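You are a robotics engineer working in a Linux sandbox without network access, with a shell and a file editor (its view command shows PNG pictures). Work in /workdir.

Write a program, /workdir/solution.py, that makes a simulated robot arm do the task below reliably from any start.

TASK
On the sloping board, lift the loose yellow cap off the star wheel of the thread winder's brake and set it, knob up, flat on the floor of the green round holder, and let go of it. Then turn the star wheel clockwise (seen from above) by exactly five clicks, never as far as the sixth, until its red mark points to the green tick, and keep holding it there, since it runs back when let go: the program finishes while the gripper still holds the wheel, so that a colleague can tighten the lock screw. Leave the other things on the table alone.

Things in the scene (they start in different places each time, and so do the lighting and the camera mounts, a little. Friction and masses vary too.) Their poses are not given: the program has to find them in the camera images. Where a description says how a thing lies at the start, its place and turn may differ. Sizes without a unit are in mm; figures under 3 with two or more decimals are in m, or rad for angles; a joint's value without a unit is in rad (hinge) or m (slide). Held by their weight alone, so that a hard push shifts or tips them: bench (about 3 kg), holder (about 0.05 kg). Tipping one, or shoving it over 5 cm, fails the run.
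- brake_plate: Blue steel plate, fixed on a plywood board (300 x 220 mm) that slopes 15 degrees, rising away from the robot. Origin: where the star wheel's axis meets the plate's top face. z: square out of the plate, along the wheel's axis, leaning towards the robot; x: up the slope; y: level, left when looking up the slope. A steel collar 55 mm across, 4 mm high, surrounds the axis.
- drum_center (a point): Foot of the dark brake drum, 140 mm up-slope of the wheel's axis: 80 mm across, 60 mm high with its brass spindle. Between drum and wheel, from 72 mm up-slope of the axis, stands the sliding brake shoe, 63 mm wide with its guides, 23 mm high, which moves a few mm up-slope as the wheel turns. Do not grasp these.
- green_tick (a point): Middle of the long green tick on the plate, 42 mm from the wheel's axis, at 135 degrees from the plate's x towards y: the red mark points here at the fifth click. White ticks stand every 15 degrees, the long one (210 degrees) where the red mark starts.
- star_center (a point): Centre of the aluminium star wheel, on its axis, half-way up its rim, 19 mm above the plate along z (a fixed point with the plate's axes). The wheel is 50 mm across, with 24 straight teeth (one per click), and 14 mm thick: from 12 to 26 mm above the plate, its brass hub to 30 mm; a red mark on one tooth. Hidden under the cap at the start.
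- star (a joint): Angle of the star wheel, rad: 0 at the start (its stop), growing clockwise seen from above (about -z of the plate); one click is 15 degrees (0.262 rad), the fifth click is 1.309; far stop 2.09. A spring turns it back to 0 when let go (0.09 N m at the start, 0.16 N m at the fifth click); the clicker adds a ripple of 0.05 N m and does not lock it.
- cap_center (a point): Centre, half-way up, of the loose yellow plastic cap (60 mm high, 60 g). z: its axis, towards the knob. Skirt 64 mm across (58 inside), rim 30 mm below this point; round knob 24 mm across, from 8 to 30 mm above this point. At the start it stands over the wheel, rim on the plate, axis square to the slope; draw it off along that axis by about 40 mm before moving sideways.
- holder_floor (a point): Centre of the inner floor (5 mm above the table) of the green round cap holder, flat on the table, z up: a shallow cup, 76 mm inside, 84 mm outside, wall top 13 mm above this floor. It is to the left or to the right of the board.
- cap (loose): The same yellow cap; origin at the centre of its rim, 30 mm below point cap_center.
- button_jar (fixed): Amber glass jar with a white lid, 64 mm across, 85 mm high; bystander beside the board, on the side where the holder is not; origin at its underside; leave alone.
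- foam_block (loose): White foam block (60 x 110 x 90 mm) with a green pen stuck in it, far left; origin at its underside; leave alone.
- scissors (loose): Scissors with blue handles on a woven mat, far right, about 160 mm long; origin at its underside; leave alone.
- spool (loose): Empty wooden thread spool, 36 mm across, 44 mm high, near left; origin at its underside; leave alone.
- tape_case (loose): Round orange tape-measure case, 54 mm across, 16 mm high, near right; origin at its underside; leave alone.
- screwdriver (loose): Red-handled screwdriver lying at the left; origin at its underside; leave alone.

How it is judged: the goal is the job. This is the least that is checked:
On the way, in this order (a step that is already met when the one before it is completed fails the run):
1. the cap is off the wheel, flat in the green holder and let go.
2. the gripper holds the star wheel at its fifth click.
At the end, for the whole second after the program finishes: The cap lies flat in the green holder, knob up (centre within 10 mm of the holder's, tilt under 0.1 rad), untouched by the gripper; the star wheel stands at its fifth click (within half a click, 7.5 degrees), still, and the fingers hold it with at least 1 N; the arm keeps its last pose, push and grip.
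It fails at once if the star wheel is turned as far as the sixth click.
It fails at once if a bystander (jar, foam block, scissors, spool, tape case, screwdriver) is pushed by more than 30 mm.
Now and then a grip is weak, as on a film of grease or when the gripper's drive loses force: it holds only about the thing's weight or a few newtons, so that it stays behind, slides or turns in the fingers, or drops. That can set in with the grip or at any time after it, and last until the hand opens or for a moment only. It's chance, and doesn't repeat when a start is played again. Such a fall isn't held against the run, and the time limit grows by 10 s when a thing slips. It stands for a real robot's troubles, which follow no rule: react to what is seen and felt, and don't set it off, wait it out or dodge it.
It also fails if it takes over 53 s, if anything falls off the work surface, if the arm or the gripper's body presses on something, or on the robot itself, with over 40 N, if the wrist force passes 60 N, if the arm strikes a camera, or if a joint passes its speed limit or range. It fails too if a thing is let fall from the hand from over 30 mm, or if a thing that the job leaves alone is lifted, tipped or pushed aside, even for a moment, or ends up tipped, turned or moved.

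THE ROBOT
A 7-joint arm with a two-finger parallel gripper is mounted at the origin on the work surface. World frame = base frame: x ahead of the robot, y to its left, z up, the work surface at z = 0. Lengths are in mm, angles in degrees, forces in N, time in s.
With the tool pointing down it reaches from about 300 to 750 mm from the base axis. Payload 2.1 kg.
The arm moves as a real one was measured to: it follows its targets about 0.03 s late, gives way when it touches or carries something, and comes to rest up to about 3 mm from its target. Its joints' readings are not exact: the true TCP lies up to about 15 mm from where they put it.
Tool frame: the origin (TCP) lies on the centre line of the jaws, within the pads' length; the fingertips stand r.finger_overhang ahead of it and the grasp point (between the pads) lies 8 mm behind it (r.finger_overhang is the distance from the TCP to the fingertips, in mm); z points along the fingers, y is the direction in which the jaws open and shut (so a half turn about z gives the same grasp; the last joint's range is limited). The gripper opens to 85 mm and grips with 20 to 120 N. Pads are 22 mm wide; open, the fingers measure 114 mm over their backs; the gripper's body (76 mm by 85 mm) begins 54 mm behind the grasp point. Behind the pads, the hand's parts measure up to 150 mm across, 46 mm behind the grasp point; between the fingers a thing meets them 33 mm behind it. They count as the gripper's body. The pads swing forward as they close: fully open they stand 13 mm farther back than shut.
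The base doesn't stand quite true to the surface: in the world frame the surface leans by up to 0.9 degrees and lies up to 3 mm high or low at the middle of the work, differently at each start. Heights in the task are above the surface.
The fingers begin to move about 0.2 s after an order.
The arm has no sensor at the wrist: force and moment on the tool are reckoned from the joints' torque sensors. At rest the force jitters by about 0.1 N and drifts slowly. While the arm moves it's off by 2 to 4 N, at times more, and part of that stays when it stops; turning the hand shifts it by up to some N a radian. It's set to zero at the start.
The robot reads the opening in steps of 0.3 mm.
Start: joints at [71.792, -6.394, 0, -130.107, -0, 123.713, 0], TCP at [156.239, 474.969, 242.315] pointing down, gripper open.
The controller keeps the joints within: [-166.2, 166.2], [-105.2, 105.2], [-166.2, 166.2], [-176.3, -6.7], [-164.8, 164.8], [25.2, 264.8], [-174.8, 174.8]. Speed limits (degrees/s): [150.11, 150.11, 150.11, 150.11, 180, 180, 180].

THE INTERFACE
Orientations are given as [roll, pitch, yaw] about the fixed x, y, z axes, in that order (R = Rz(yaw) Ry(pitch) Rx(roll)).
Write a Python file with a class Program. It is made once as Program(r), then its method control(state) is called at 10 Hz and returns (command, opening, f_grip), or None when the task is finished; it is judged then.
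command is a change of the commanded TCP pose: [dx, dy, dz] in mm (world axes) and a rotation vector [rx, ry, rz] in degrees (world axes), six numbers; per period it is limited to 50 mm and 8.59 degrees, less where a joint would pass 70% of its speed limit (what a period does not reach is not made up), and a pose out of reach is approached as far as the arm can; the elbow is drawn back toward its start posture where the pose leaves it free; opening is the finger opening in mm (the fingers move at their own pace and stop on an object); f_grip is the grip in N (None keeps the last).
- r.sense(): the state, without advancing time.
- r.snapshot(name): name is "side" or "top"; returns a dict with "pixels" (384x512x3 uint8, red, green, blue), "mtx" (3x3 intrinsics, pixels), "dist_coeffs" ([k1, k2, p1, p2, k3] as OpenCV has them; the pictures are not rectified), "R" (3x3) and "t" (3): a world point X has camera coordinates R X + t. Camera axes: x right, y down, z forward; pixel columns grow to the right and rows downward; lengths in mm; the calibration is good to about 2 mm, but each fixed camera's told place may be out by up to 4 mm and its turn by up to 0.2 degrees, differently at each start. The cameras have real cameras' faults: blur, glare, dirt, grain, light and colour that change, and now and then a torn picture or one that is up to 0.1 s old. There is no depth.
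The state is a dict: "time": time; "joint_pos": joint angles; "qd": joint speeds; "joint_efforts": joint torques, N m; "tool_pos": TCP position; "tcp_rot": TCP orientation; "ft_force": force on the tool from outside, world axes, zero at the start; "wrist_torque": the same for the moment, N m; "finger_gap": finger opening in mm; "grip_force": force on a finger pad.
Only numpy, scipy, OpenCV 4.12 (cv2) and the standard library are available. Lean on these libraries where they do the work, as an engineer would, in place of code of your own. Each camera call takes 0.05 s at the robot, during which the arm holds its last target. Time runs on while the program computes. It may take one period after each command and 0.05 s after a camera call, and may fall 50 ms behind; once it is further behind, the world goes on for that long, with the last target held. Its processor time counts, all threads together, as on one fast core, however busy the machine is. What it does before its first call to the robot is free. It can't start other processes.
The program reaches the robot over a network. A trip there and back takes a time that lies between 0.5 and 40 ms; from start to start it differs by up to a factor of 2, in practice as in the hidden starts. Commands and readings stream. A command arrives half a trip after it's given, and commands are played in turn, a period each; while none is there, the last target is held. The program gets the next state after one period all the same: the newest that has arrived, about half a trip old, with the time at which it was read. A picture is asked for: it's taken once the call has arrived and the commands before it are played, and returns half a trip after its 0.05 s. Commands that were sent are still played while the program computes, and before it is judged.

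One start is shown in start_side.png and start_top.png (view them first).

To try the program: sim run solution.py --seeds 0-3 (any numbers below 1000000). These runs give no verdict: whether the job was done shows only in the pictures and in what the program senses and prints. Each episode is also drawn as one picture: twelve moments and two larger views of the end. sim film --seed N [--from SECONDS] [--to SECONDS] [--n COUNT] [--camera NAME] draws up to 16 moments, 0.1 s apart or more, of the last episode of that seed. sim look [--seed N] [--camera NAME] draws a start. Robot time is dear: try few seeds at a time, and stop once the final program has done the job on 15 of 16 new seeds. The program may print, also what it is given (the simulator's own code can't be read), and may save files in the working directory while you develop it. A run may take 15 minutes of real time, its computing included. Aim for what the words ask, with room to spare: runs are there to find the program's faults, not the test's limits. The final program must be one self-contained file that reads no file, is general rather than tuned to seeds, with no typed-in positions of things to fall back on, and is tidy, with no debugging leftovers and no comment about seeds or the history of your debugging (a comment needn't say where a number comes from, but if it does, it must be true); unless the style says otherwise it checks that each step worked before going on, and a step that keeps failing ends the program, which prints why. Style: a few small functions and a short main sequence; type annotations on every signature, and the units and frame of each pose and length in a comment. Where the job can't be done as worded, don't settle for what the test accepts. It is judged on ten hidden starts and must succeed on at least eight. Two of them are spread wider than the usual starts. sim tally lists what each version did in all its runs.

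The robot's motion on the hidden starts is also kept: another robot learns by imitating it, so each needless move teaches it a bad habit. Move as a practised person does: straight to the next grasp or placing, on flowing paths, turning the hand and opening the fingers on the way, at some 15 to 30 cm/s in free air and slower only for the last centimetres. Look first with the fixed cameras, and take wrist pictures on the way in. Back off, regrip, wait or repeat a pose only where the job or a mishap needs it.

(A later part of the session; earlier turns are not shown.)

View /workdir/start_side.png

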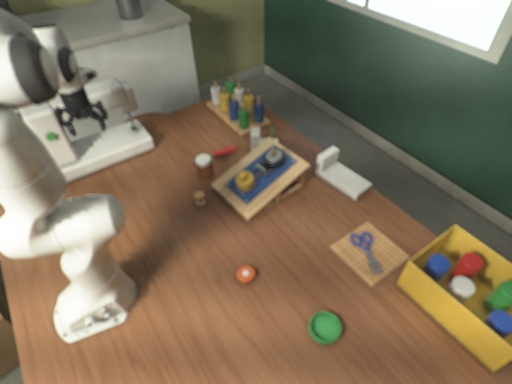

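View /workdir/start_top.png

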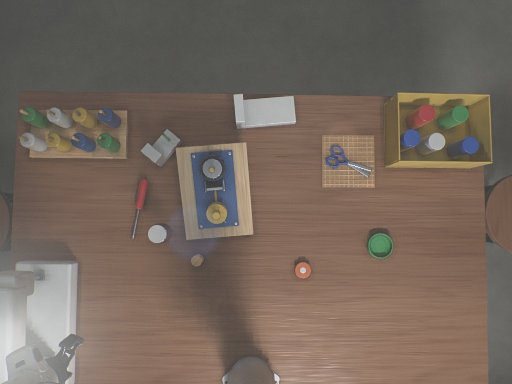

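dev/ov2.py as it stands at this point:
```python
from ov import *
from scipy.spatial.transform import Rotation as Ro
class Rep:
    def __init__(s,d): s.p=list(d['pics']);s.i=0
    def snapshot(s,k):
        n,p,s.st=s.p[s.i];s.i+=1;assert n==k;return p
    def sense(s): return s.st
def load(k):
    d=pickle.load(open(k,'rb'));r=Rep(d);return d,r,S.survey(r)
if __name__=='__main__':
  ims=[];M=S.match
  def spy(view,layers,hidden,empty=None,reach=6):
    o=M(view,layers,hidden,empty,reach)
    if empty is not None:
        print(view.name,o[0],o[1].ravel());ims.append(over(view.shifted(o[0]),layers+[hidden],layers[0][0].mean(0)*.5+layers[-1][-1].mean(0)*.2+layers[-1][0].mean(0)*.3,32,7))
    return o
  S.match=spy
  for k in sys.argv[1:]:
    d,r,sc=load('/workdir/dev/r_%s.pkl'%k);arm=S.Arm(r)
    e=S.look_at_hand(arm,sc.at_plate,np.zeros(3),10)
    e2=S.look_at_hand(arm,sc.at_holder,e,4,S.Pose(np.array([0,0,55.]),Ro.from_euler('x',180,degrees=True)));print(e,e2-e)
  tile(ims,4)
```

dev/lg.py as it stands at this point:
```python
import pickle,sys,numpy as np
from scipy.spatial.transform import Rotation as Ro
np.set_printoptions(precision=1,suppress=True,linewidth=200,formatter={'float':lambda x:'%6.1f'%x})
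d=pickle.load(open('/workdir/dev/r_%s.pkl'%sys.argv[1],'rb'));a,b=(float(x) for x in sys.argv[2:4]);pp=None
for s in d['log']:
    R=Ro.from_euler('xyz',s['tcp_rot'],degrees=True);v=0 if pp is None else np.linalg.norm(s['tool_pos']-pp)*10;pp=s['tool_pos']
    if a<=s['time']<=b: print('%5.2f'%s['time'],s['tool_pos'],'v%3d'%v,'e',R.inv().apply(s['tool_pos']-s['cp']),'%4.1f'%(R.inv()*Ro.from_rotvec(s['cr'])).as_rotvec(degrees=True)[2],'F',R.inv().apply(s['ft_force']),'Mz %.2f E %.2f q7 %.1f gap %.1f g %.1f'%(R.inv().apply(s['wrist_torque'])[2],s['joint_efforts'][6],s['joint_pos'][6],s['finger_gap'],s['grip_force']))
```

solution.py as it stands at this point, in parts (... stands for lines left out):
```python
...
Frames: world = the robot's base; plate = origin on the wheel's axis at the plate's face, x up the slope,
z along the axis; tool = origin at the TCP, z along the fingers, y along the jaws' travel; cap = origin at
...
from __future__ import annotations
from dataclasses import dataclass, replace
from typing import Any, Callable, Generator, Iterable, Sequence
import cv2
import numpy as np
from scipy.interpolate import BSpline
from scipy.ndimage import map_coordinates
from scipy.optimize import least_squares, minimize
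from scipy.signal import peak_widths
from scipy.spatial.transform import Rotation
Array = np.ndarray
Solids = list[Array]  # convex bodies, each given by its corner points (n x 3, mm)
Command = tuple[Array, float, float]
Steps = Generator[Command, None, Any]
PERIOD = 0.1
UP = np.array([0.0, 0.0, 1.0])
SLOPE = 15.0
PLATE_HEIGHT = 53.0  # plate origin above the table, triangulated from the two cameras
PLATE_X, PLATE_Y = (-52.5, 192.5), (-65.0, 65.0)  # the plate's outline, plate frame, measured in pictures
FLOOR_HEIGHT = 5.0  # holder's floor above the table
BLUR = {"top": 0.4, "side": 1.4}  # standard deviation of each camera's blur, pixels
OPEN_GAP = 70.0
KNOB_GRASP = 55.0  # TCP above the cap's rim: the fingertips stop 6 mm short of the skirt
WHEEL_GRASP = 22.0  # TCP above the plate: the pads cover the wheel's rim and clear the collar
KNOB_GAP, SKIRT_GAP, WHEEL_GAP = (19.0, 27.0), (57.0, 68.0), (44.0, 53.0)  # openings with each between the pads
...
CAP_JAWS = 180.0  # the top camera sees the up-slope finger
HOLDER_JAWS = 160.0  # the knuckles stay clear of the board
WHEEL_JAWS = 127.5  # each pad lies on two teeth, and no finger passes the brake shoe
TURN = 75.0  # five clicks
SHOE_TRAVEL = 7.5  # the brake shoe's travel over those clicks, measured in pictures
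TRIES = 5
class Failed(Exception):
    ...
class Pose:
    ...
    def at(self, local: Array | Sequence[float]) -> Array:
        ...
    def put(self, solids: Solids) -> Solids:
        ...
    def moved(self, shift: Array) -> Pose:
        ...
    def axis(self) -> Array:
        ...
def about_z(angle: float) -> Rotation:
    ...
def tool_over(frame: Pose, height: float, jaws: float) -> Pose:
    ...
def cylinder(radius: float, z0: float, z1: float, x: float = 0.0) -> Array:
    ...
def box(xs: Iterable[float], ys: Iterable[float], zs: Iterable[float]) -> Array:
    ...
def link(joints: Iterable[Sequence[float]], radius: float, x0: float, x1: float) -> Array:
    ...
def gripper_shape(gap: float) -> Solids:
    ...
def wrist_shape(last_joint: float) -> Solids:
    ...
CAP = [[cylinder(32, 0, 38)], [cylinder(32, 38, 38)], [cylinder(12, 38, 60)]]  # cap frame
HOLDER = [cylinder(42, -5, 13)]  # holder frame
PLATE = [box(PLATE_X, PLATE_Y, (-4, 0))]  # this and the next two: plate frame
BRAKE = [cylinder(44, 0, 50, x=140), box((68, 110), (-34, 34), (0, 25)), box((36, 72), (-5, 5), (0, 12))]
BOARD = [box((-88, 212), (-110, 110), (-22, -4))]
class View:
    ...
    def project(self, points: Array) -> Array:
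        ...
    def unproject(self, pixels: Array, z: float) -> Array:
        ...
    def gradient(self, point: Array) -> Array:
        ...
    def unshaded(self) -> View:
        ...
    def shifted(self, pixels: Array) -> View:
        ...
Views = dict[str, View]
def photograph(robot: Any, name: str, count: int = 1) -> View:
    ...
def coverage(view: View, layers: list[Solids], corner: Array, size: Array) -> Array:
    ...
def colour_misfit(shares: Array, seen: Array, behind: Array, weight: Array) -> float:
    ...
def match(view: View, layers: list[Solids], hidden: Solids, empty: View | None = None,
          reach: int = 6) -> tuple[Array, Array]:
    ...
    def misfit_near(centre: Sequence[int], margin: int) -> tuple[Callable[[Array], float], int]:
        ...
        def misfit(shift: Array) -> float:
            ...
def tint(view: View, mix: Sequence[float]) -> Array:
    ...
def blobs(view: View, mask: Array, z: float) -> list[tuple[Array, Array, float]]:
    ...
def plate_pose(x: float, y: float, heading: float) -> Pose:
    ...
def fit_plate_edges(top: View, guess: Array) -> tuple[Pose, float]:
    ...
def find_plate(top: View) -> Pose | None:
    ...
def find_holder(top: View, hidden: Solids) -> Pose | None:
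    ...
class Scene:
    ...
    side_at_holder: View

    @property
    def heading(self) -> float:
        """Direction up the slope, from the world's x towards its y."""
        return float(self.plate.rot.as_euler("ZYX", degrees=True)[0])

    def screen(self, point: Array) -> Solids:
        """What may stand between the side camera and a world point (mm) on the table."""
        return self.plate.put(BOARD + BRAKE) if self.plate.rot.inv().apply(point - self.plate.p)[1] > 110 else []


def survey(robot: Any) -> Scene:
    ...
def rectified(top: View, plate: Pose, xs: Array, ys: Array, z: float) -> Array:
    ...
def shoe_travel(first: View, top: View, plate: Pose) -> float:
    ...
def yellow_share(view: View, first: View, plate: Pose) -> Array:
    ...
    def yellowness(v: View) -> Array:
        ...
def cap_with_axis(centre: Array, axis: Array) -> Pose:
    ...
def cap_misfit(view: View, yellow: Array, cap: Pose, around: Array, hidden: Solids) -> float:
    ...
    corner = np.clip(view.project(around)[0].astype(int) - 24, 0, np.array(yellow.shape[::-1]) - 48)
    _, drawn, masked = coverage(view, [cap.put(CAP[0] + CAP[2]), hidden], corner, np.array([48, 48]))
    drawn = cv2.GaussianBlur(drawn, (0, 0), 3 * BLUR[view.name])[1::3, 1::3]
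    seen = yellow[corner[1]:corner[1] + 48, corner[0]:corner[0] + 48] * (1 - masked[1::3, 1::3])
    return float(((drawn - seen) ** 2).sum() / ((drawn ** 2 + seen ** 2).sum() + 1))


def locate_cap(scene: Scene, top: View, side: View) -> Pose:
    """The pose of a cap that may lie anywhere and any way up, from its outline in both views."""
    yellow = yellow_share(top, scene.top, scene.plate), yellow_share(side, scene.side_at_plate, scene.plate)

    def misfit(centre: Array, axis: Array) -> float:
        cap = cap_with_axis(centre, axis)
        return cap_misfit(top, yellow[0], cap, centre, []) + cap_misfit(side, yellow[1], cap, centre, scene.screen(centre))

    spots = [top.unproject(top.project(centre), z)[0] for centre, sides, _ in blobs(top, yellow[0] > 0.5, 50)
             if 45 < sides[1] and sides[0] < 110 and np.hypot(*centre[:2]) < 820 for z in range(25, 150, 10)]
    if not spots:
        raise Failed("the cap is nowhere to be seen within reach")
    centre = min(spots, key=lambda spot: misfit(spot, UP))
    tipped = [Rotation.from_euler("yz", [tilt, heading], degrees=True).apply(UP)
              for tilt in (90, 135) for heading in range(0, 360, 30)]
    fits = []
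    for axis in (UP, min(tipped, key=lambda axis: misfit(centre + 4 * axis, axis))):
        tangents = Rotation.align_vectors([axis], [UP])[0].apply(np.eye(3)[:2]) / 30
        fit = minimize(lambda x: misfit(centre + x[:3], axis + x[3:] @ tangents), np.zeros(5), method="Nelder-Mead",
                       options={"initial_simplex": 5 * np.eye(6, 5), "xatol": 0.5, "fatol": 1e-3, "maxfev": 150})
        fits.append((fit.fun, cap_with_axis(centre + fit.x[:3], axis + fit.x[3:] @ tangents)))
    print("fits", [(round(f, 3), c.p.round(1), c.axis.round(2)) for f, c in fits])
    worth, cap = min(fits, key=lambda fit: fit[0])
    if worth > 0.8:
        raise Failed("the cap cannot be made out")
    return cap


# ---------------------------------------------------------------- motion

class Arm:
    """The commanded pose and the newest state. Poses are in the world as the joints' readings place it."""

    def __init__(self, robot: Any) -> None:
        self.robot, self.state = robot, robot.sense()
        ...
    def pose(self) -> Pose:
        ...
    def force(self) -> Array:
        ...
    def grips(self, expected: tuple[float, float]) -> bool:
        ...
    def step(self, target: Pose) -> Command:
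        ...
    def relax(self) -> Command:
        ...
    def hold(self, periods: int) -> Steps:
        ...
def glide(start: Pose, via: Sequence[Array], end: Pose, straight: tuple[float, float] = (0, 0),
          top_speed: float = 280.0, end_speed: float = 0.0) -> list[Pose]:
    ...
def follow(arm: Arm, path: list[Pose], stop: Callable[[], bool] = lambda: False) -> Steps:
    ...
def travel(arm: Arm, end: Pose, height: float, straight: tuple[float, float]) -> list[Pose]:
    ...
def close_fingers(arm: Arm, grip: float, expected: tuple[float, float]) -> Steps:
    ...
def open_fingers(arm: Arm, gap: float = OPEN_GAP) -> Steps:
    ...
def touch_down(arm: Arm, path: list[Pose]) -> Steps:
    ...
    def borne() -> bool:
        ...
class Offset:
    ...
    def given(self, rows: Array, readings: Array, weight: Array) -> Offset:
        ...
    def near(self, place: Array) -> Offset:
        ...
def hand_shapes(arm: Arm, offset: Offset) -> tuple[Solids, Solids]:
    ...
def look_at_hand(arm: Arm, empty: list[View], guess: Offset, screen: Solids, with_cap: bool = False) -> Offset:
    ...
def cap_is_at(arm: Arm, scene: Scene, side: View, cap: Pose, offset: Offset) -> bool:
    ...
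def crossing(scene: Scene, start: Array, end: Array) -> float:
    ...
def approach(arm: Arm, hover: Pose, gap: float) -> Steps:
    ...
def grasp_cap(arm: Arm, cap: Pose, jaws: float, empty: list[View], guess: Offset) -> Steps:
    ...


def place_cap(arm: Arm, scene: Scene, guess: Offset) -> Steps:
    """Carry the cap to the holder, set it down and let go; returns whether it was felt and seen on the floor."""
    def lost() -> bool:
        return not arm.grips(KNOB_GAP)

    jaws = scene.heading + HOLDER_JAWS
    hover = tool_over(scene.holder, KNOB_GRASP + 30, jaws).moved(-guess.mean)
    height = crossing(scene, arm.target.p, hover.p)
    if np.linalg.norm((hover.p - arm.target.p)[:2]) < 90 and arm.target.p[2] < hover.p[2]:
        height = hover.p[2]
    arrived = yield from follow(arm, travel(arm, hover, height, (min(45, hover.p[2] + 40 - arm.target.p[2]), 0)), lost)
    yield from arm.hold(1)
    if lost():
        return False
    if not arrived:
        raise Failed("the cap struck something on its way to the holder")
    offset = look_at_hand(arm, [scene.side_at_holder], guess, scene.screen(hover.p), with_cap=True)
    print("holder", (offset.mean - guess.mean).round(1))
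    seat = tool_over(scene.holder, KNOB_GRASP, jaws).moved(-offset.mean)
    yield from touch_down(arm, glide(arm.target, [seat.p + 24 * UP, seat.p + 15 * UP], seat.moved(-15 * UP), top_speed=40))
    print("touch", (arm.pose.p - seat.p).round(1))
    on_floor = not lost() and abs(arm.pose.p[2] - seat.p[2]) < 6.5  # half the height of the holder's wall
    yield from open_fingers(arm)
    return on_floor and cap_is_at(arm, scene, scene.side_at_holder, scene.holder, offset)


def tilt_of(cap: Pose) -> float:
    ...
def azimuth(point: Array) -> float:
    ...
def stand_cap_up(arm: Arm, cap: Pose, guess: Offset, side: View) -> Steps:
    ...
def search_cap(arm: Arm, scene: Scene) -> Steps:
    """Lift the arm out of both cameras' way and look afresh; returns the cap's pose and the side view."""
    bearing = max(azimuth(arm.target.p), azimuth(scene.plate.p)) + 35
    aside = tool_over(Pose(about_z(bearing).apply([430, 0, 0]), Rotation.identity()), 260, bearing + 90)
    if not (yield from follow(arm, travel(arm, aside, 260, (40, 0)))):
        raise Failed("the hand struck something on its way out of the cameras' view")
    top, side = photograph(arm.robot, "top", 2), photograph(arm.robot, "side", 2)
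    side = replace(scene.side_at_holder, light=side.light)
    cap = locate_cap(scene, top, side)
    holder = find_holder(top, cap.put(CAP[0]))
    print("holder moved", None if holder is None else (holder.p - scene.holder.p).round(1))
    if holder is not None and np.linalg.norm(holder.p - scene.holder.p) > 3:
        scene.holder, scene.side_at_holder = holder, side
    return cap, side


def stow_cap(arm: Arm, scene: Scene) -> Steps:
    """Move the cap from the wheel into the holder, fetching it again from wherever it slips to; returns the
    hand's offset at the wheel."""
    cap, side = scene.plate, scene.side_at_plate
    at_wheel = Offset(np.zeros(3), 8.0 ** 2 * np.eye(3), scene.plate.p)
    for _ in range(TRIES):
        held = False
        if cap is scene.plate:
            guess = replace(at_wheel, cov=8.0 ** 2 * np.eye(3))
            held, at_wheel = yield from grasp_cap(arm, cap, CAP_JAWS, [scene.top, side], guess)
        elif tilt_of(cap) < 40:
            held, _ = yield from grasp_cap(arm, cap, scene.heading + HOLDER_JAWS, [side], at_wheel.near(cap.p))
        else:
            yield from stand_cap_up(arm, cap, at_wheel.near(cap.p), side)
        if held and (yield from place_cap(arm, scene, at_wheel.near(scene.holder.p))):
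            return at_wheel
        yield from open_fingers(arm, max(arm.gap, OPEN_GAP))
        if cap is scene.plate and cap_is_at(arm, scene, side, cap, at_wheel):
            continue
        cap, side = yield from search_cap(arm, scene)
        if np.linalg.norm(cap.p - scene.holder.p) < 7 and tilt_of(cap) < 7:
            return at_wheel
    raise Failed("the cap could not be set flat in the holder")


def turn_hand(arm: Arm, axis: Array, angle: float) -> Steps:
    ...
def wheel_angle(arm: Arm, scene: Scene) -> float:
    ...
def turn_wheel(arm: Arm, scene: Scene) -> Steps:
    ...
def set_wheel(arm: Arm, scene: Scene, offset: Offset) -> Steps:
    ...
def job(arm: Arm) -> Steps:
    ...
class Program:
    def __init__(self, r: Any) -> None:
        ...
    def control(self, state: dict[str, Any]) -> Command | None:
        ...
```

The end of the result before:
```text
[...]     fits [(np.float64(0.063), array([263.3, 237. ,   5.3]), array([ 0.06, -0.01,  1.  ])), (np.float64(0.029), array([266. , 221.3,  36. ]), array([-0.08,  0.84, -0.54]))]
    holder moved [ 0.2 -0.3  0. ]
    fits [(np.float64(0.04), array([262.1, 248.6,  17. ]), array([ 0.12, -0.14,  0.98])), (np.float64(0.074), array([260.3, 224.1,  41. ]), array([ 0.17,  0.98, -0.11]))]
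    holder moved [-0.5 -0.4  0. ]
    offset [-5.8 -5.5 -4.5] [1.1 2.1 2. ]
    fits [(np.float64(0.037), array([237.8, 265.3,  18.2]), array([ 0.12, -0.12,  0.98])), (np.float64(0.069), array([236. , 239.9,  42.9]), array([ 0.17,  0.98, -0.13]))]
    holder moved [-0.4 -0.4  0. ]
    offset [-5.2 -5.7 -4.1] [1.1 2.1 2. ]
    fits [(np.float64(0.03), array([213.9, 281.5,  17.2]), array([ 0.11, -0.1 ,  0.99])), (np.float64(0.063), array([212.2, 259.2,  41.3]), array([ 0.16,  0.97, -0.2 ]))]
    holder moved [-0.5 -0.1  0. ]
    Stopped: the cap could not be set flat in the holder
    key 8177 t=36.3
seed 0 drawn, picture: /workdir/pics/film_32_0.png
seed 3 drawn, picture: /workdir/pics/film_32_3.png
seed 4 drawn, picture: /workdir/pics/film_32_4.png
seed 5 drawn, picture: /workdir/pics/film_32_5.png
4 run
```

```bash
cd /workdir/dev; cat > sr.py <<'E'
from ov2 import *
from dataclasses import replace
def lin(ps): return (np.mean([p['pixels'] for n,p,st in ps],0,dtype=np.float32)/255)**2.2
def searches(k):
    d,r,sc=load('/workdir/dev/r_%s.pkl'%k);P=d['pics']
    for i in range(3,len(P)-3):
        if [p[0] for p in P[i:i+4]]==['top','top','side','side']:
            yield sc,replace(sc.top,light=lin(P[i:i+2])),replace(sc.side_at_holder,light=lin(P[i+2:i+4]))
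if __name__=='__main__':
  ims=[]
  for k in sys.argv[1:]:
    for sc,t,s in searches(k):
        t0=time.time();c=S.locate_cap(sc,t,s);print(k,c.p,round(S.tilt_of(c)),'%.2fs'%(time.time()-t0))
        for v,f in((t,sc.top),(s,sc.side_at_plate)):
            ims.append(over(v,[c.put(x) for x in S.CAP],c.at([0,0,30]),22,5))
            ims.append(over(replace(v,light=np.dstack([S.yellow_share(v,f,sc.plate)**2.4]*3)),[c.put(S.CAP[0]+S.CAP[2])],c.at([0,0,30]),22,5))
  tile(ims,8)
E
python3 sr.py 12301 12326 8177 | grep -v fits
```

View /workdir/dev/m.png

View /workdir/pics/film_32_4.png

```text
12301 [ 520.3 -295.2   -0.9] 4 0.15s
12326 [357.8 283.9  28.9] 85 0.26s
12326 [362.1 288.8   0.9] 0 0.20s
8177 [301.4 197.5   7.4] 9 0.22s
8177 [266.  221.3  36. ] 123 0.19s
8177 [262.1 248.6  17. ] 11 0.17s
8177 [237.8 265.3  18.2] 10 0.20s
8177 [213.9 281.5  17.2] 9 0.20s
```

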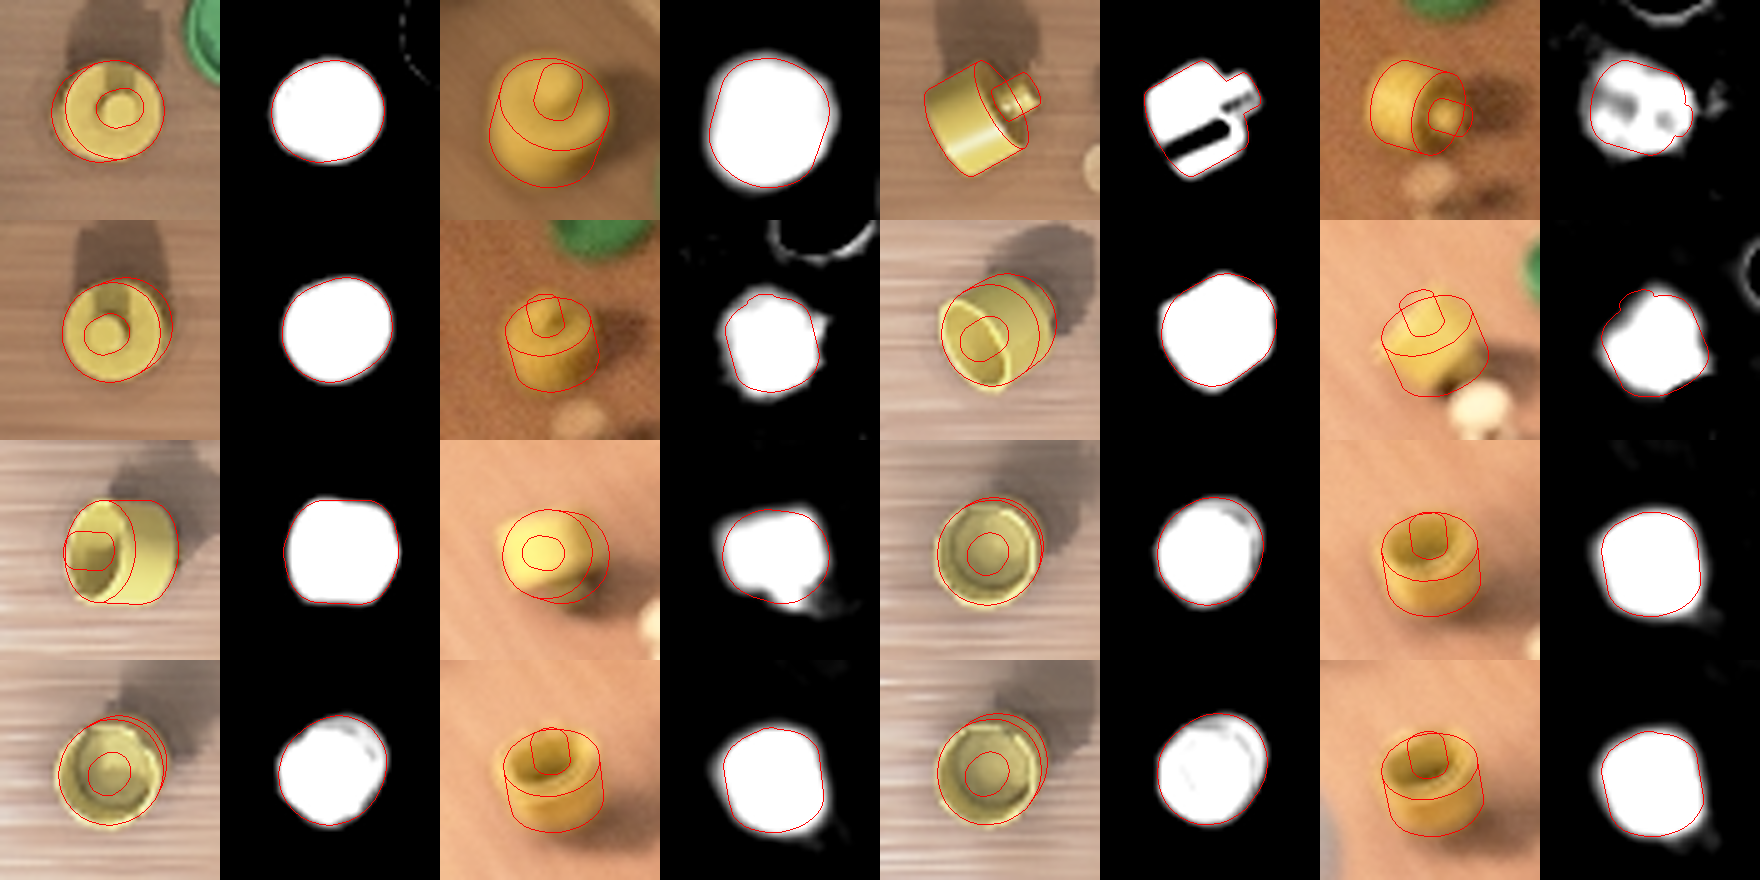

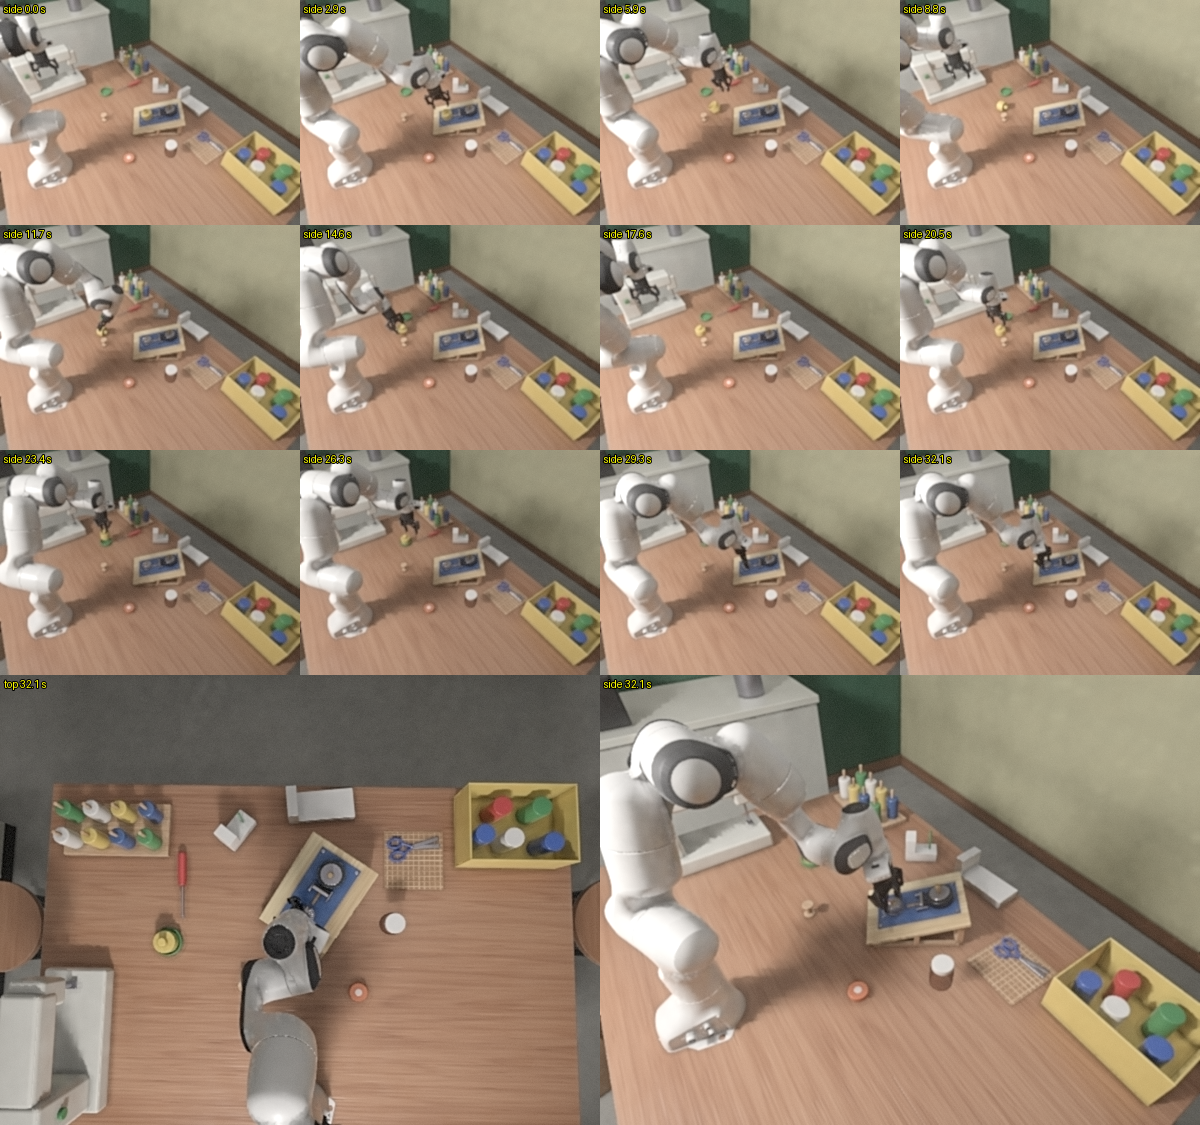

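```bash
cd /workdir; python3 - <<'E'
s=open('solution.py').read()
def rep(a,b):
    global s
    assert a in s,a
    s=s.replace(a,b)
def between(a,b,new):
    global s
    i=s.index(a);j=s.index(b,i);s=s[:i]+new+s[j:]
between("def locate_cap","# ---------------------------------------------------------------- motion",'''def unrest(cap: Pose, ground: Pose) -> float:
    """A small penalty for a pose in which the cap could rest on the ground frame's plane only if propped."""
    lowest = ((np.vstack(cap.put(CAP[0] + CAP[2])) - ground.p) @ ground.axis).min()
    tilt = np.degrees(np.arccos(np.clip(cap.axis @ ground.axis, -1, 1)))
    return min((lowest / 30) ** 2 + (np.abs(tilt - np.array(RESTING_TILTS)).min() / 40) ** 2, 0.08)


def locate_cap(scene: Scene, top: View, side: View) -> Pose:
    """The pose of a cap that may lie anywhere and any way up, from its outline in both views."""
    yellow = yellow_share(top, scene.top, scene.plate), yellow_share(side, scene.side_at_plate, scene.plate)

    def misfit(centre: Array, axis: Array) -> float:
        cap = cap_with_axis(centre, axis)
        return (cap_misfit(top, yellow[0], cap, centre, []) + unrest(cap, scene.ground(centre))
                + cap_misfit(side, yellow[1], cap, centre, scene.screen(centre)))

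    spots = [top.unproject(top.project(centre), z)[0] for centre, sides, _ in blobs(top, yellow[0] > 0.5, 50)
             if 45 < sides[1] and sides[0] < 110 and np.hypot(*centre[:2]) < 820 for z in range(20, 150, 10)]
    if not spots:
        raise Failed("the cap is nowhere to be seen within reach")
    skirt, fits = min(spots, key=lambda spot: misfit(spot + 10 * UP, UP)), []
    for tilt in RESTING_TILTS:
        axes = [(scene.ground(skirt).rot * Rotation.from_euler("yz", [tilt, heading], degrees=True)).apply(UP)
                for heading in range(0, 360, 20 if tilt % 180 else 360)]
        axis = min(axes, key=lambda axis: misfit(skirt + 10 * axis, axis))
        centre, tangents = skirt + 10 * axis, Rotation.align_vectors([axis], [UP])[0].apply(np.eye(3)[:2]) / 40
        fit = minimize(lambda x: misfit(centre + x[:3], axis + x[3:] @ tangents), np.zeros(5), method="Nelder-Mead",
                       options={"initial_simplex": 5 * np.eye(6, 5), "xatol": 0.5, "fatol": 1e-3, "maxfev": 120})
        fits.append((fit.fun, cap_with_axis(centre + fit.x[:3], axis + fit.x[3:] @ tangents)))
    print("fits", [(round(f, 3), round(c.at([0,0,19])[2]), round(tilt_of(c))) for f, c in fits])
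    least, cap = min(fits, key=lambda fit: fit[0])
    if least > 0.8:
        raise Failed("the cap cannot be made out")
    return cap


''')
rep('''    def screen(self''','''    def ground(self, point: Array) -> Pose:
        """A frame on the board or the table, whichever lies under a world point (mm)."""
        x, y, z = self.plate.rot.inv().apply(point - self.plate.p)
        on_board = -88 < x < 212 and abs(y) < 110 and z > 0
        return self.plate if on_board else Pose(np.zeros(3), Rotation.identity())

    def jaws_at(self, point: Array) -> float:
        """Jaw line (from the world's x) over a world point: along the board, as far as the last joint allows."""
        return min(self.heading + HOLDER_JAWS, azimuth(point) + 220)

    def screen(self''')
rep("TRIES = 5","RESTING_TILTS = (0, 90, 132, 180)  # the cap on its rim, on its side, on the edges of knob and skirt, on its knob\nTRIES = 5")
rep("    jaws = scene.heading + HOLDER_JAWS\n","    jaws = scene.jaws_at(scene.holder.p)\n")
rep("grasp_cap(arm, cap, scene.heading + HOLDER_JAWS,","grasp_cap(arm, cap, scene.jaws_at(cap.p),")
rep("260, bearing + 90)","260, 120)")
open('solution.py','w').write(s)
E
cd dev; python3 sr.py 12301 12326 8177; python3 - <<'E'
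import pickle,numpy as np
from scipy.spatial.transform import Rotation as Ro
np.set_printoptions(precision=0,suppress=True,linewidth=200)
for k in(12326,8177):
  for s in pickle.load(open('r_%d.pkl'%k,'rb'))['log']:
    if (abs(s['qd'])/np.array([150]*4+[180]*3)).max()>.6: print(k,'%.1f'%s['time'],s['qd'],s['joint_pos'],s['tool_pos']-s['cp'],(Ro.from_euler('xyz',s['tcp_rot'],degrees=True).inv()*Ro.from_rotvec(s['cr'])).as_rotvec(degrees=True))
E
```

View /workdir/dev/m.png

```text
fits [(np.float64(0.023), 19, 0), (np.float64(0.115), 30, 90), (np.float64(0.106), 18, 172), (np.float64(0.101), 19, 175)]
12301 [ 521.2 -295.6    0. ] 0 0.36s
fits [(np.float64(0.223), 22, 2), (np.float64(0.156), 31, 90), (np.float64(0.186), 35, 132), (np.float64(0.262), 31, 150)]
12326 [358.4 284.5  31.4] 90 0.44s
fits [(np.float64(0.047), 19, 1), (np.float64(0.141), 29, 90), (np.float64(0.131), 19, 153), (np.float64(0.126), 21, 178)]
12326 [361.9 289.    0.4] 1 0.36s
fits [(np.float64(0.068), 22, 3), (np.float64(0.097), 31, 88), (np.float64(0.121), 27, 138), (np.float64(0.127), 29, 173)]
8177 [300.8 200.8   3.3] 3 0.35s
fits [(np.float64(0.073), 21, 1), (np.float64(0.087), 31, 91), (np.float64(0.109), 26, 123), (np.float64(0.109), 30, 155)]
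8177 [264.2 238.9   1.8] 1 0.42s
fits [(np.float64(0.104), 24, 4), (np.float64(0.093), 33, 89), (np.float64(0.1), 37, 132), (np.float64(0.062), 40, 179)]
8177 [265.1 244.3  59.2] 179 0.46s
fits [(np.float64(0.103), 24, 4), (np.float64(0.093), 33, 89), (np.float64(0.096), 37, 133), (np.float64(0.055), 40, 179)]
8177 [240.9 261.7  59.4] 179 0.42s
fits [(np.float64(0.11), 37, 10), (np.float64(0.086), 34, 93), (np.float64(0.081), 37, 133), (np.float64(0.049), 40, 179)]
8177 [216.7 278.1  58.6] 179 0.44s
12326 10.3 [  10.   14.  -41.   -3.   28.   15. -110.] [  50.  -19.  -10. -151.   10.  138.  -55.] [-5.  2.  5.] [ 1.  1. -2.]
12326 10.4 [   9.   19.  -42.    2.   35.   10. -118.] [  51.  -17.  -14. -151.   13.  139.  -67.] [-5.  2.  4.] [ 1.  1. -2.]
12326 10.5 [   9.   24.  -41.    9.   40.   -0. -122.] [  52.  -15.  -19. -151.   17.  139.  -79.] [-5.  1.  4.] [ 1.  1. -2.]
12326 10.6 [  12.   33.  -43.   17.   44.   -8. -124.] [  53.  -12.  -23. -150.   21.  139.  -91.] [-6.  1.  5.] [ 1.  1. -2.]
12326 10.7 [   8.   45.  -38.   25.   49.  -19. -125.] [  54.   -9.  -27. -148.   26.  138. -104.] [-8.  2.  7.] [ 1.  1. -2.]
12326 13.3 [  43.   -7.  -10.  -14. -106.   36.  121.] [  41.   10.   -7. -144.   30.  152. -113.] [1. 3. 0.] [ 0. -3.  0.]
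12326 13.4 [  42.   -2.  -29.   -6. -122.   12.  124.] [  46.   10.   -9. -145.   19.  155. -100.] [-3.  7. -1.] [ 0. -3.  0.]
12326 13.5 [  41.   -0.  -35.    2. -127.   -5.  122.] [  50.   10.  -13. -145.    6.  155.  -88.] [-2.  4. -2.] [ 0. -3.  0.]
12326 13.6 [  40.    1.  -24.    9. -116.  -26.  118.] [  54.   10.  -16. -145.   -6.  153.  -76.] [-2.  1. -1.] [ 0. -3.  0.]
8177 18.9 [   5.  -12.   -9.  -27.  125.   51. -119.] [  47.   -2.   -6. -162.   -2.  160.  -51.] [2. 0. 0.] [ 0.  3. -0.]
8177 19.0 [  21.   -5.  -16.  -13.  130.   21. -120.] [  49.   -3.   -7. -165.   11.  164.  -64.] [ 2. -1. -0.] [ 0.  4. -0.]
8177 19.1 [  27.   -1.  -16.    0.  125.    5. -111.] [  51.   -3.   -9. -165.   24.  165.  -75.] [ 1. -0. -1.] [-0.  6. -0.]
8177 19.2 [  23.   -1.  -19.    2.  126.    0. -118.] [  54.   -3.  -10. -165.   36.  165.  -87.] [ 0.  2. -1.] [-1.  9. -0.]
8177 19.3 [  15.   -1.  -22.    4.  126.  -13. -127.] [  56.   -4.  -12. -165.   49.  165.  -99.] [ 1.  1. -2.] [-1. 12. -0.]
8177 19.4 [   4.   -2.  -24.    6.  115.  -29. -128.] [  57.   -4.  -15. -164.   61.  163. -112.] [-1. -1. -3.] [-1. 13. -0.]
```

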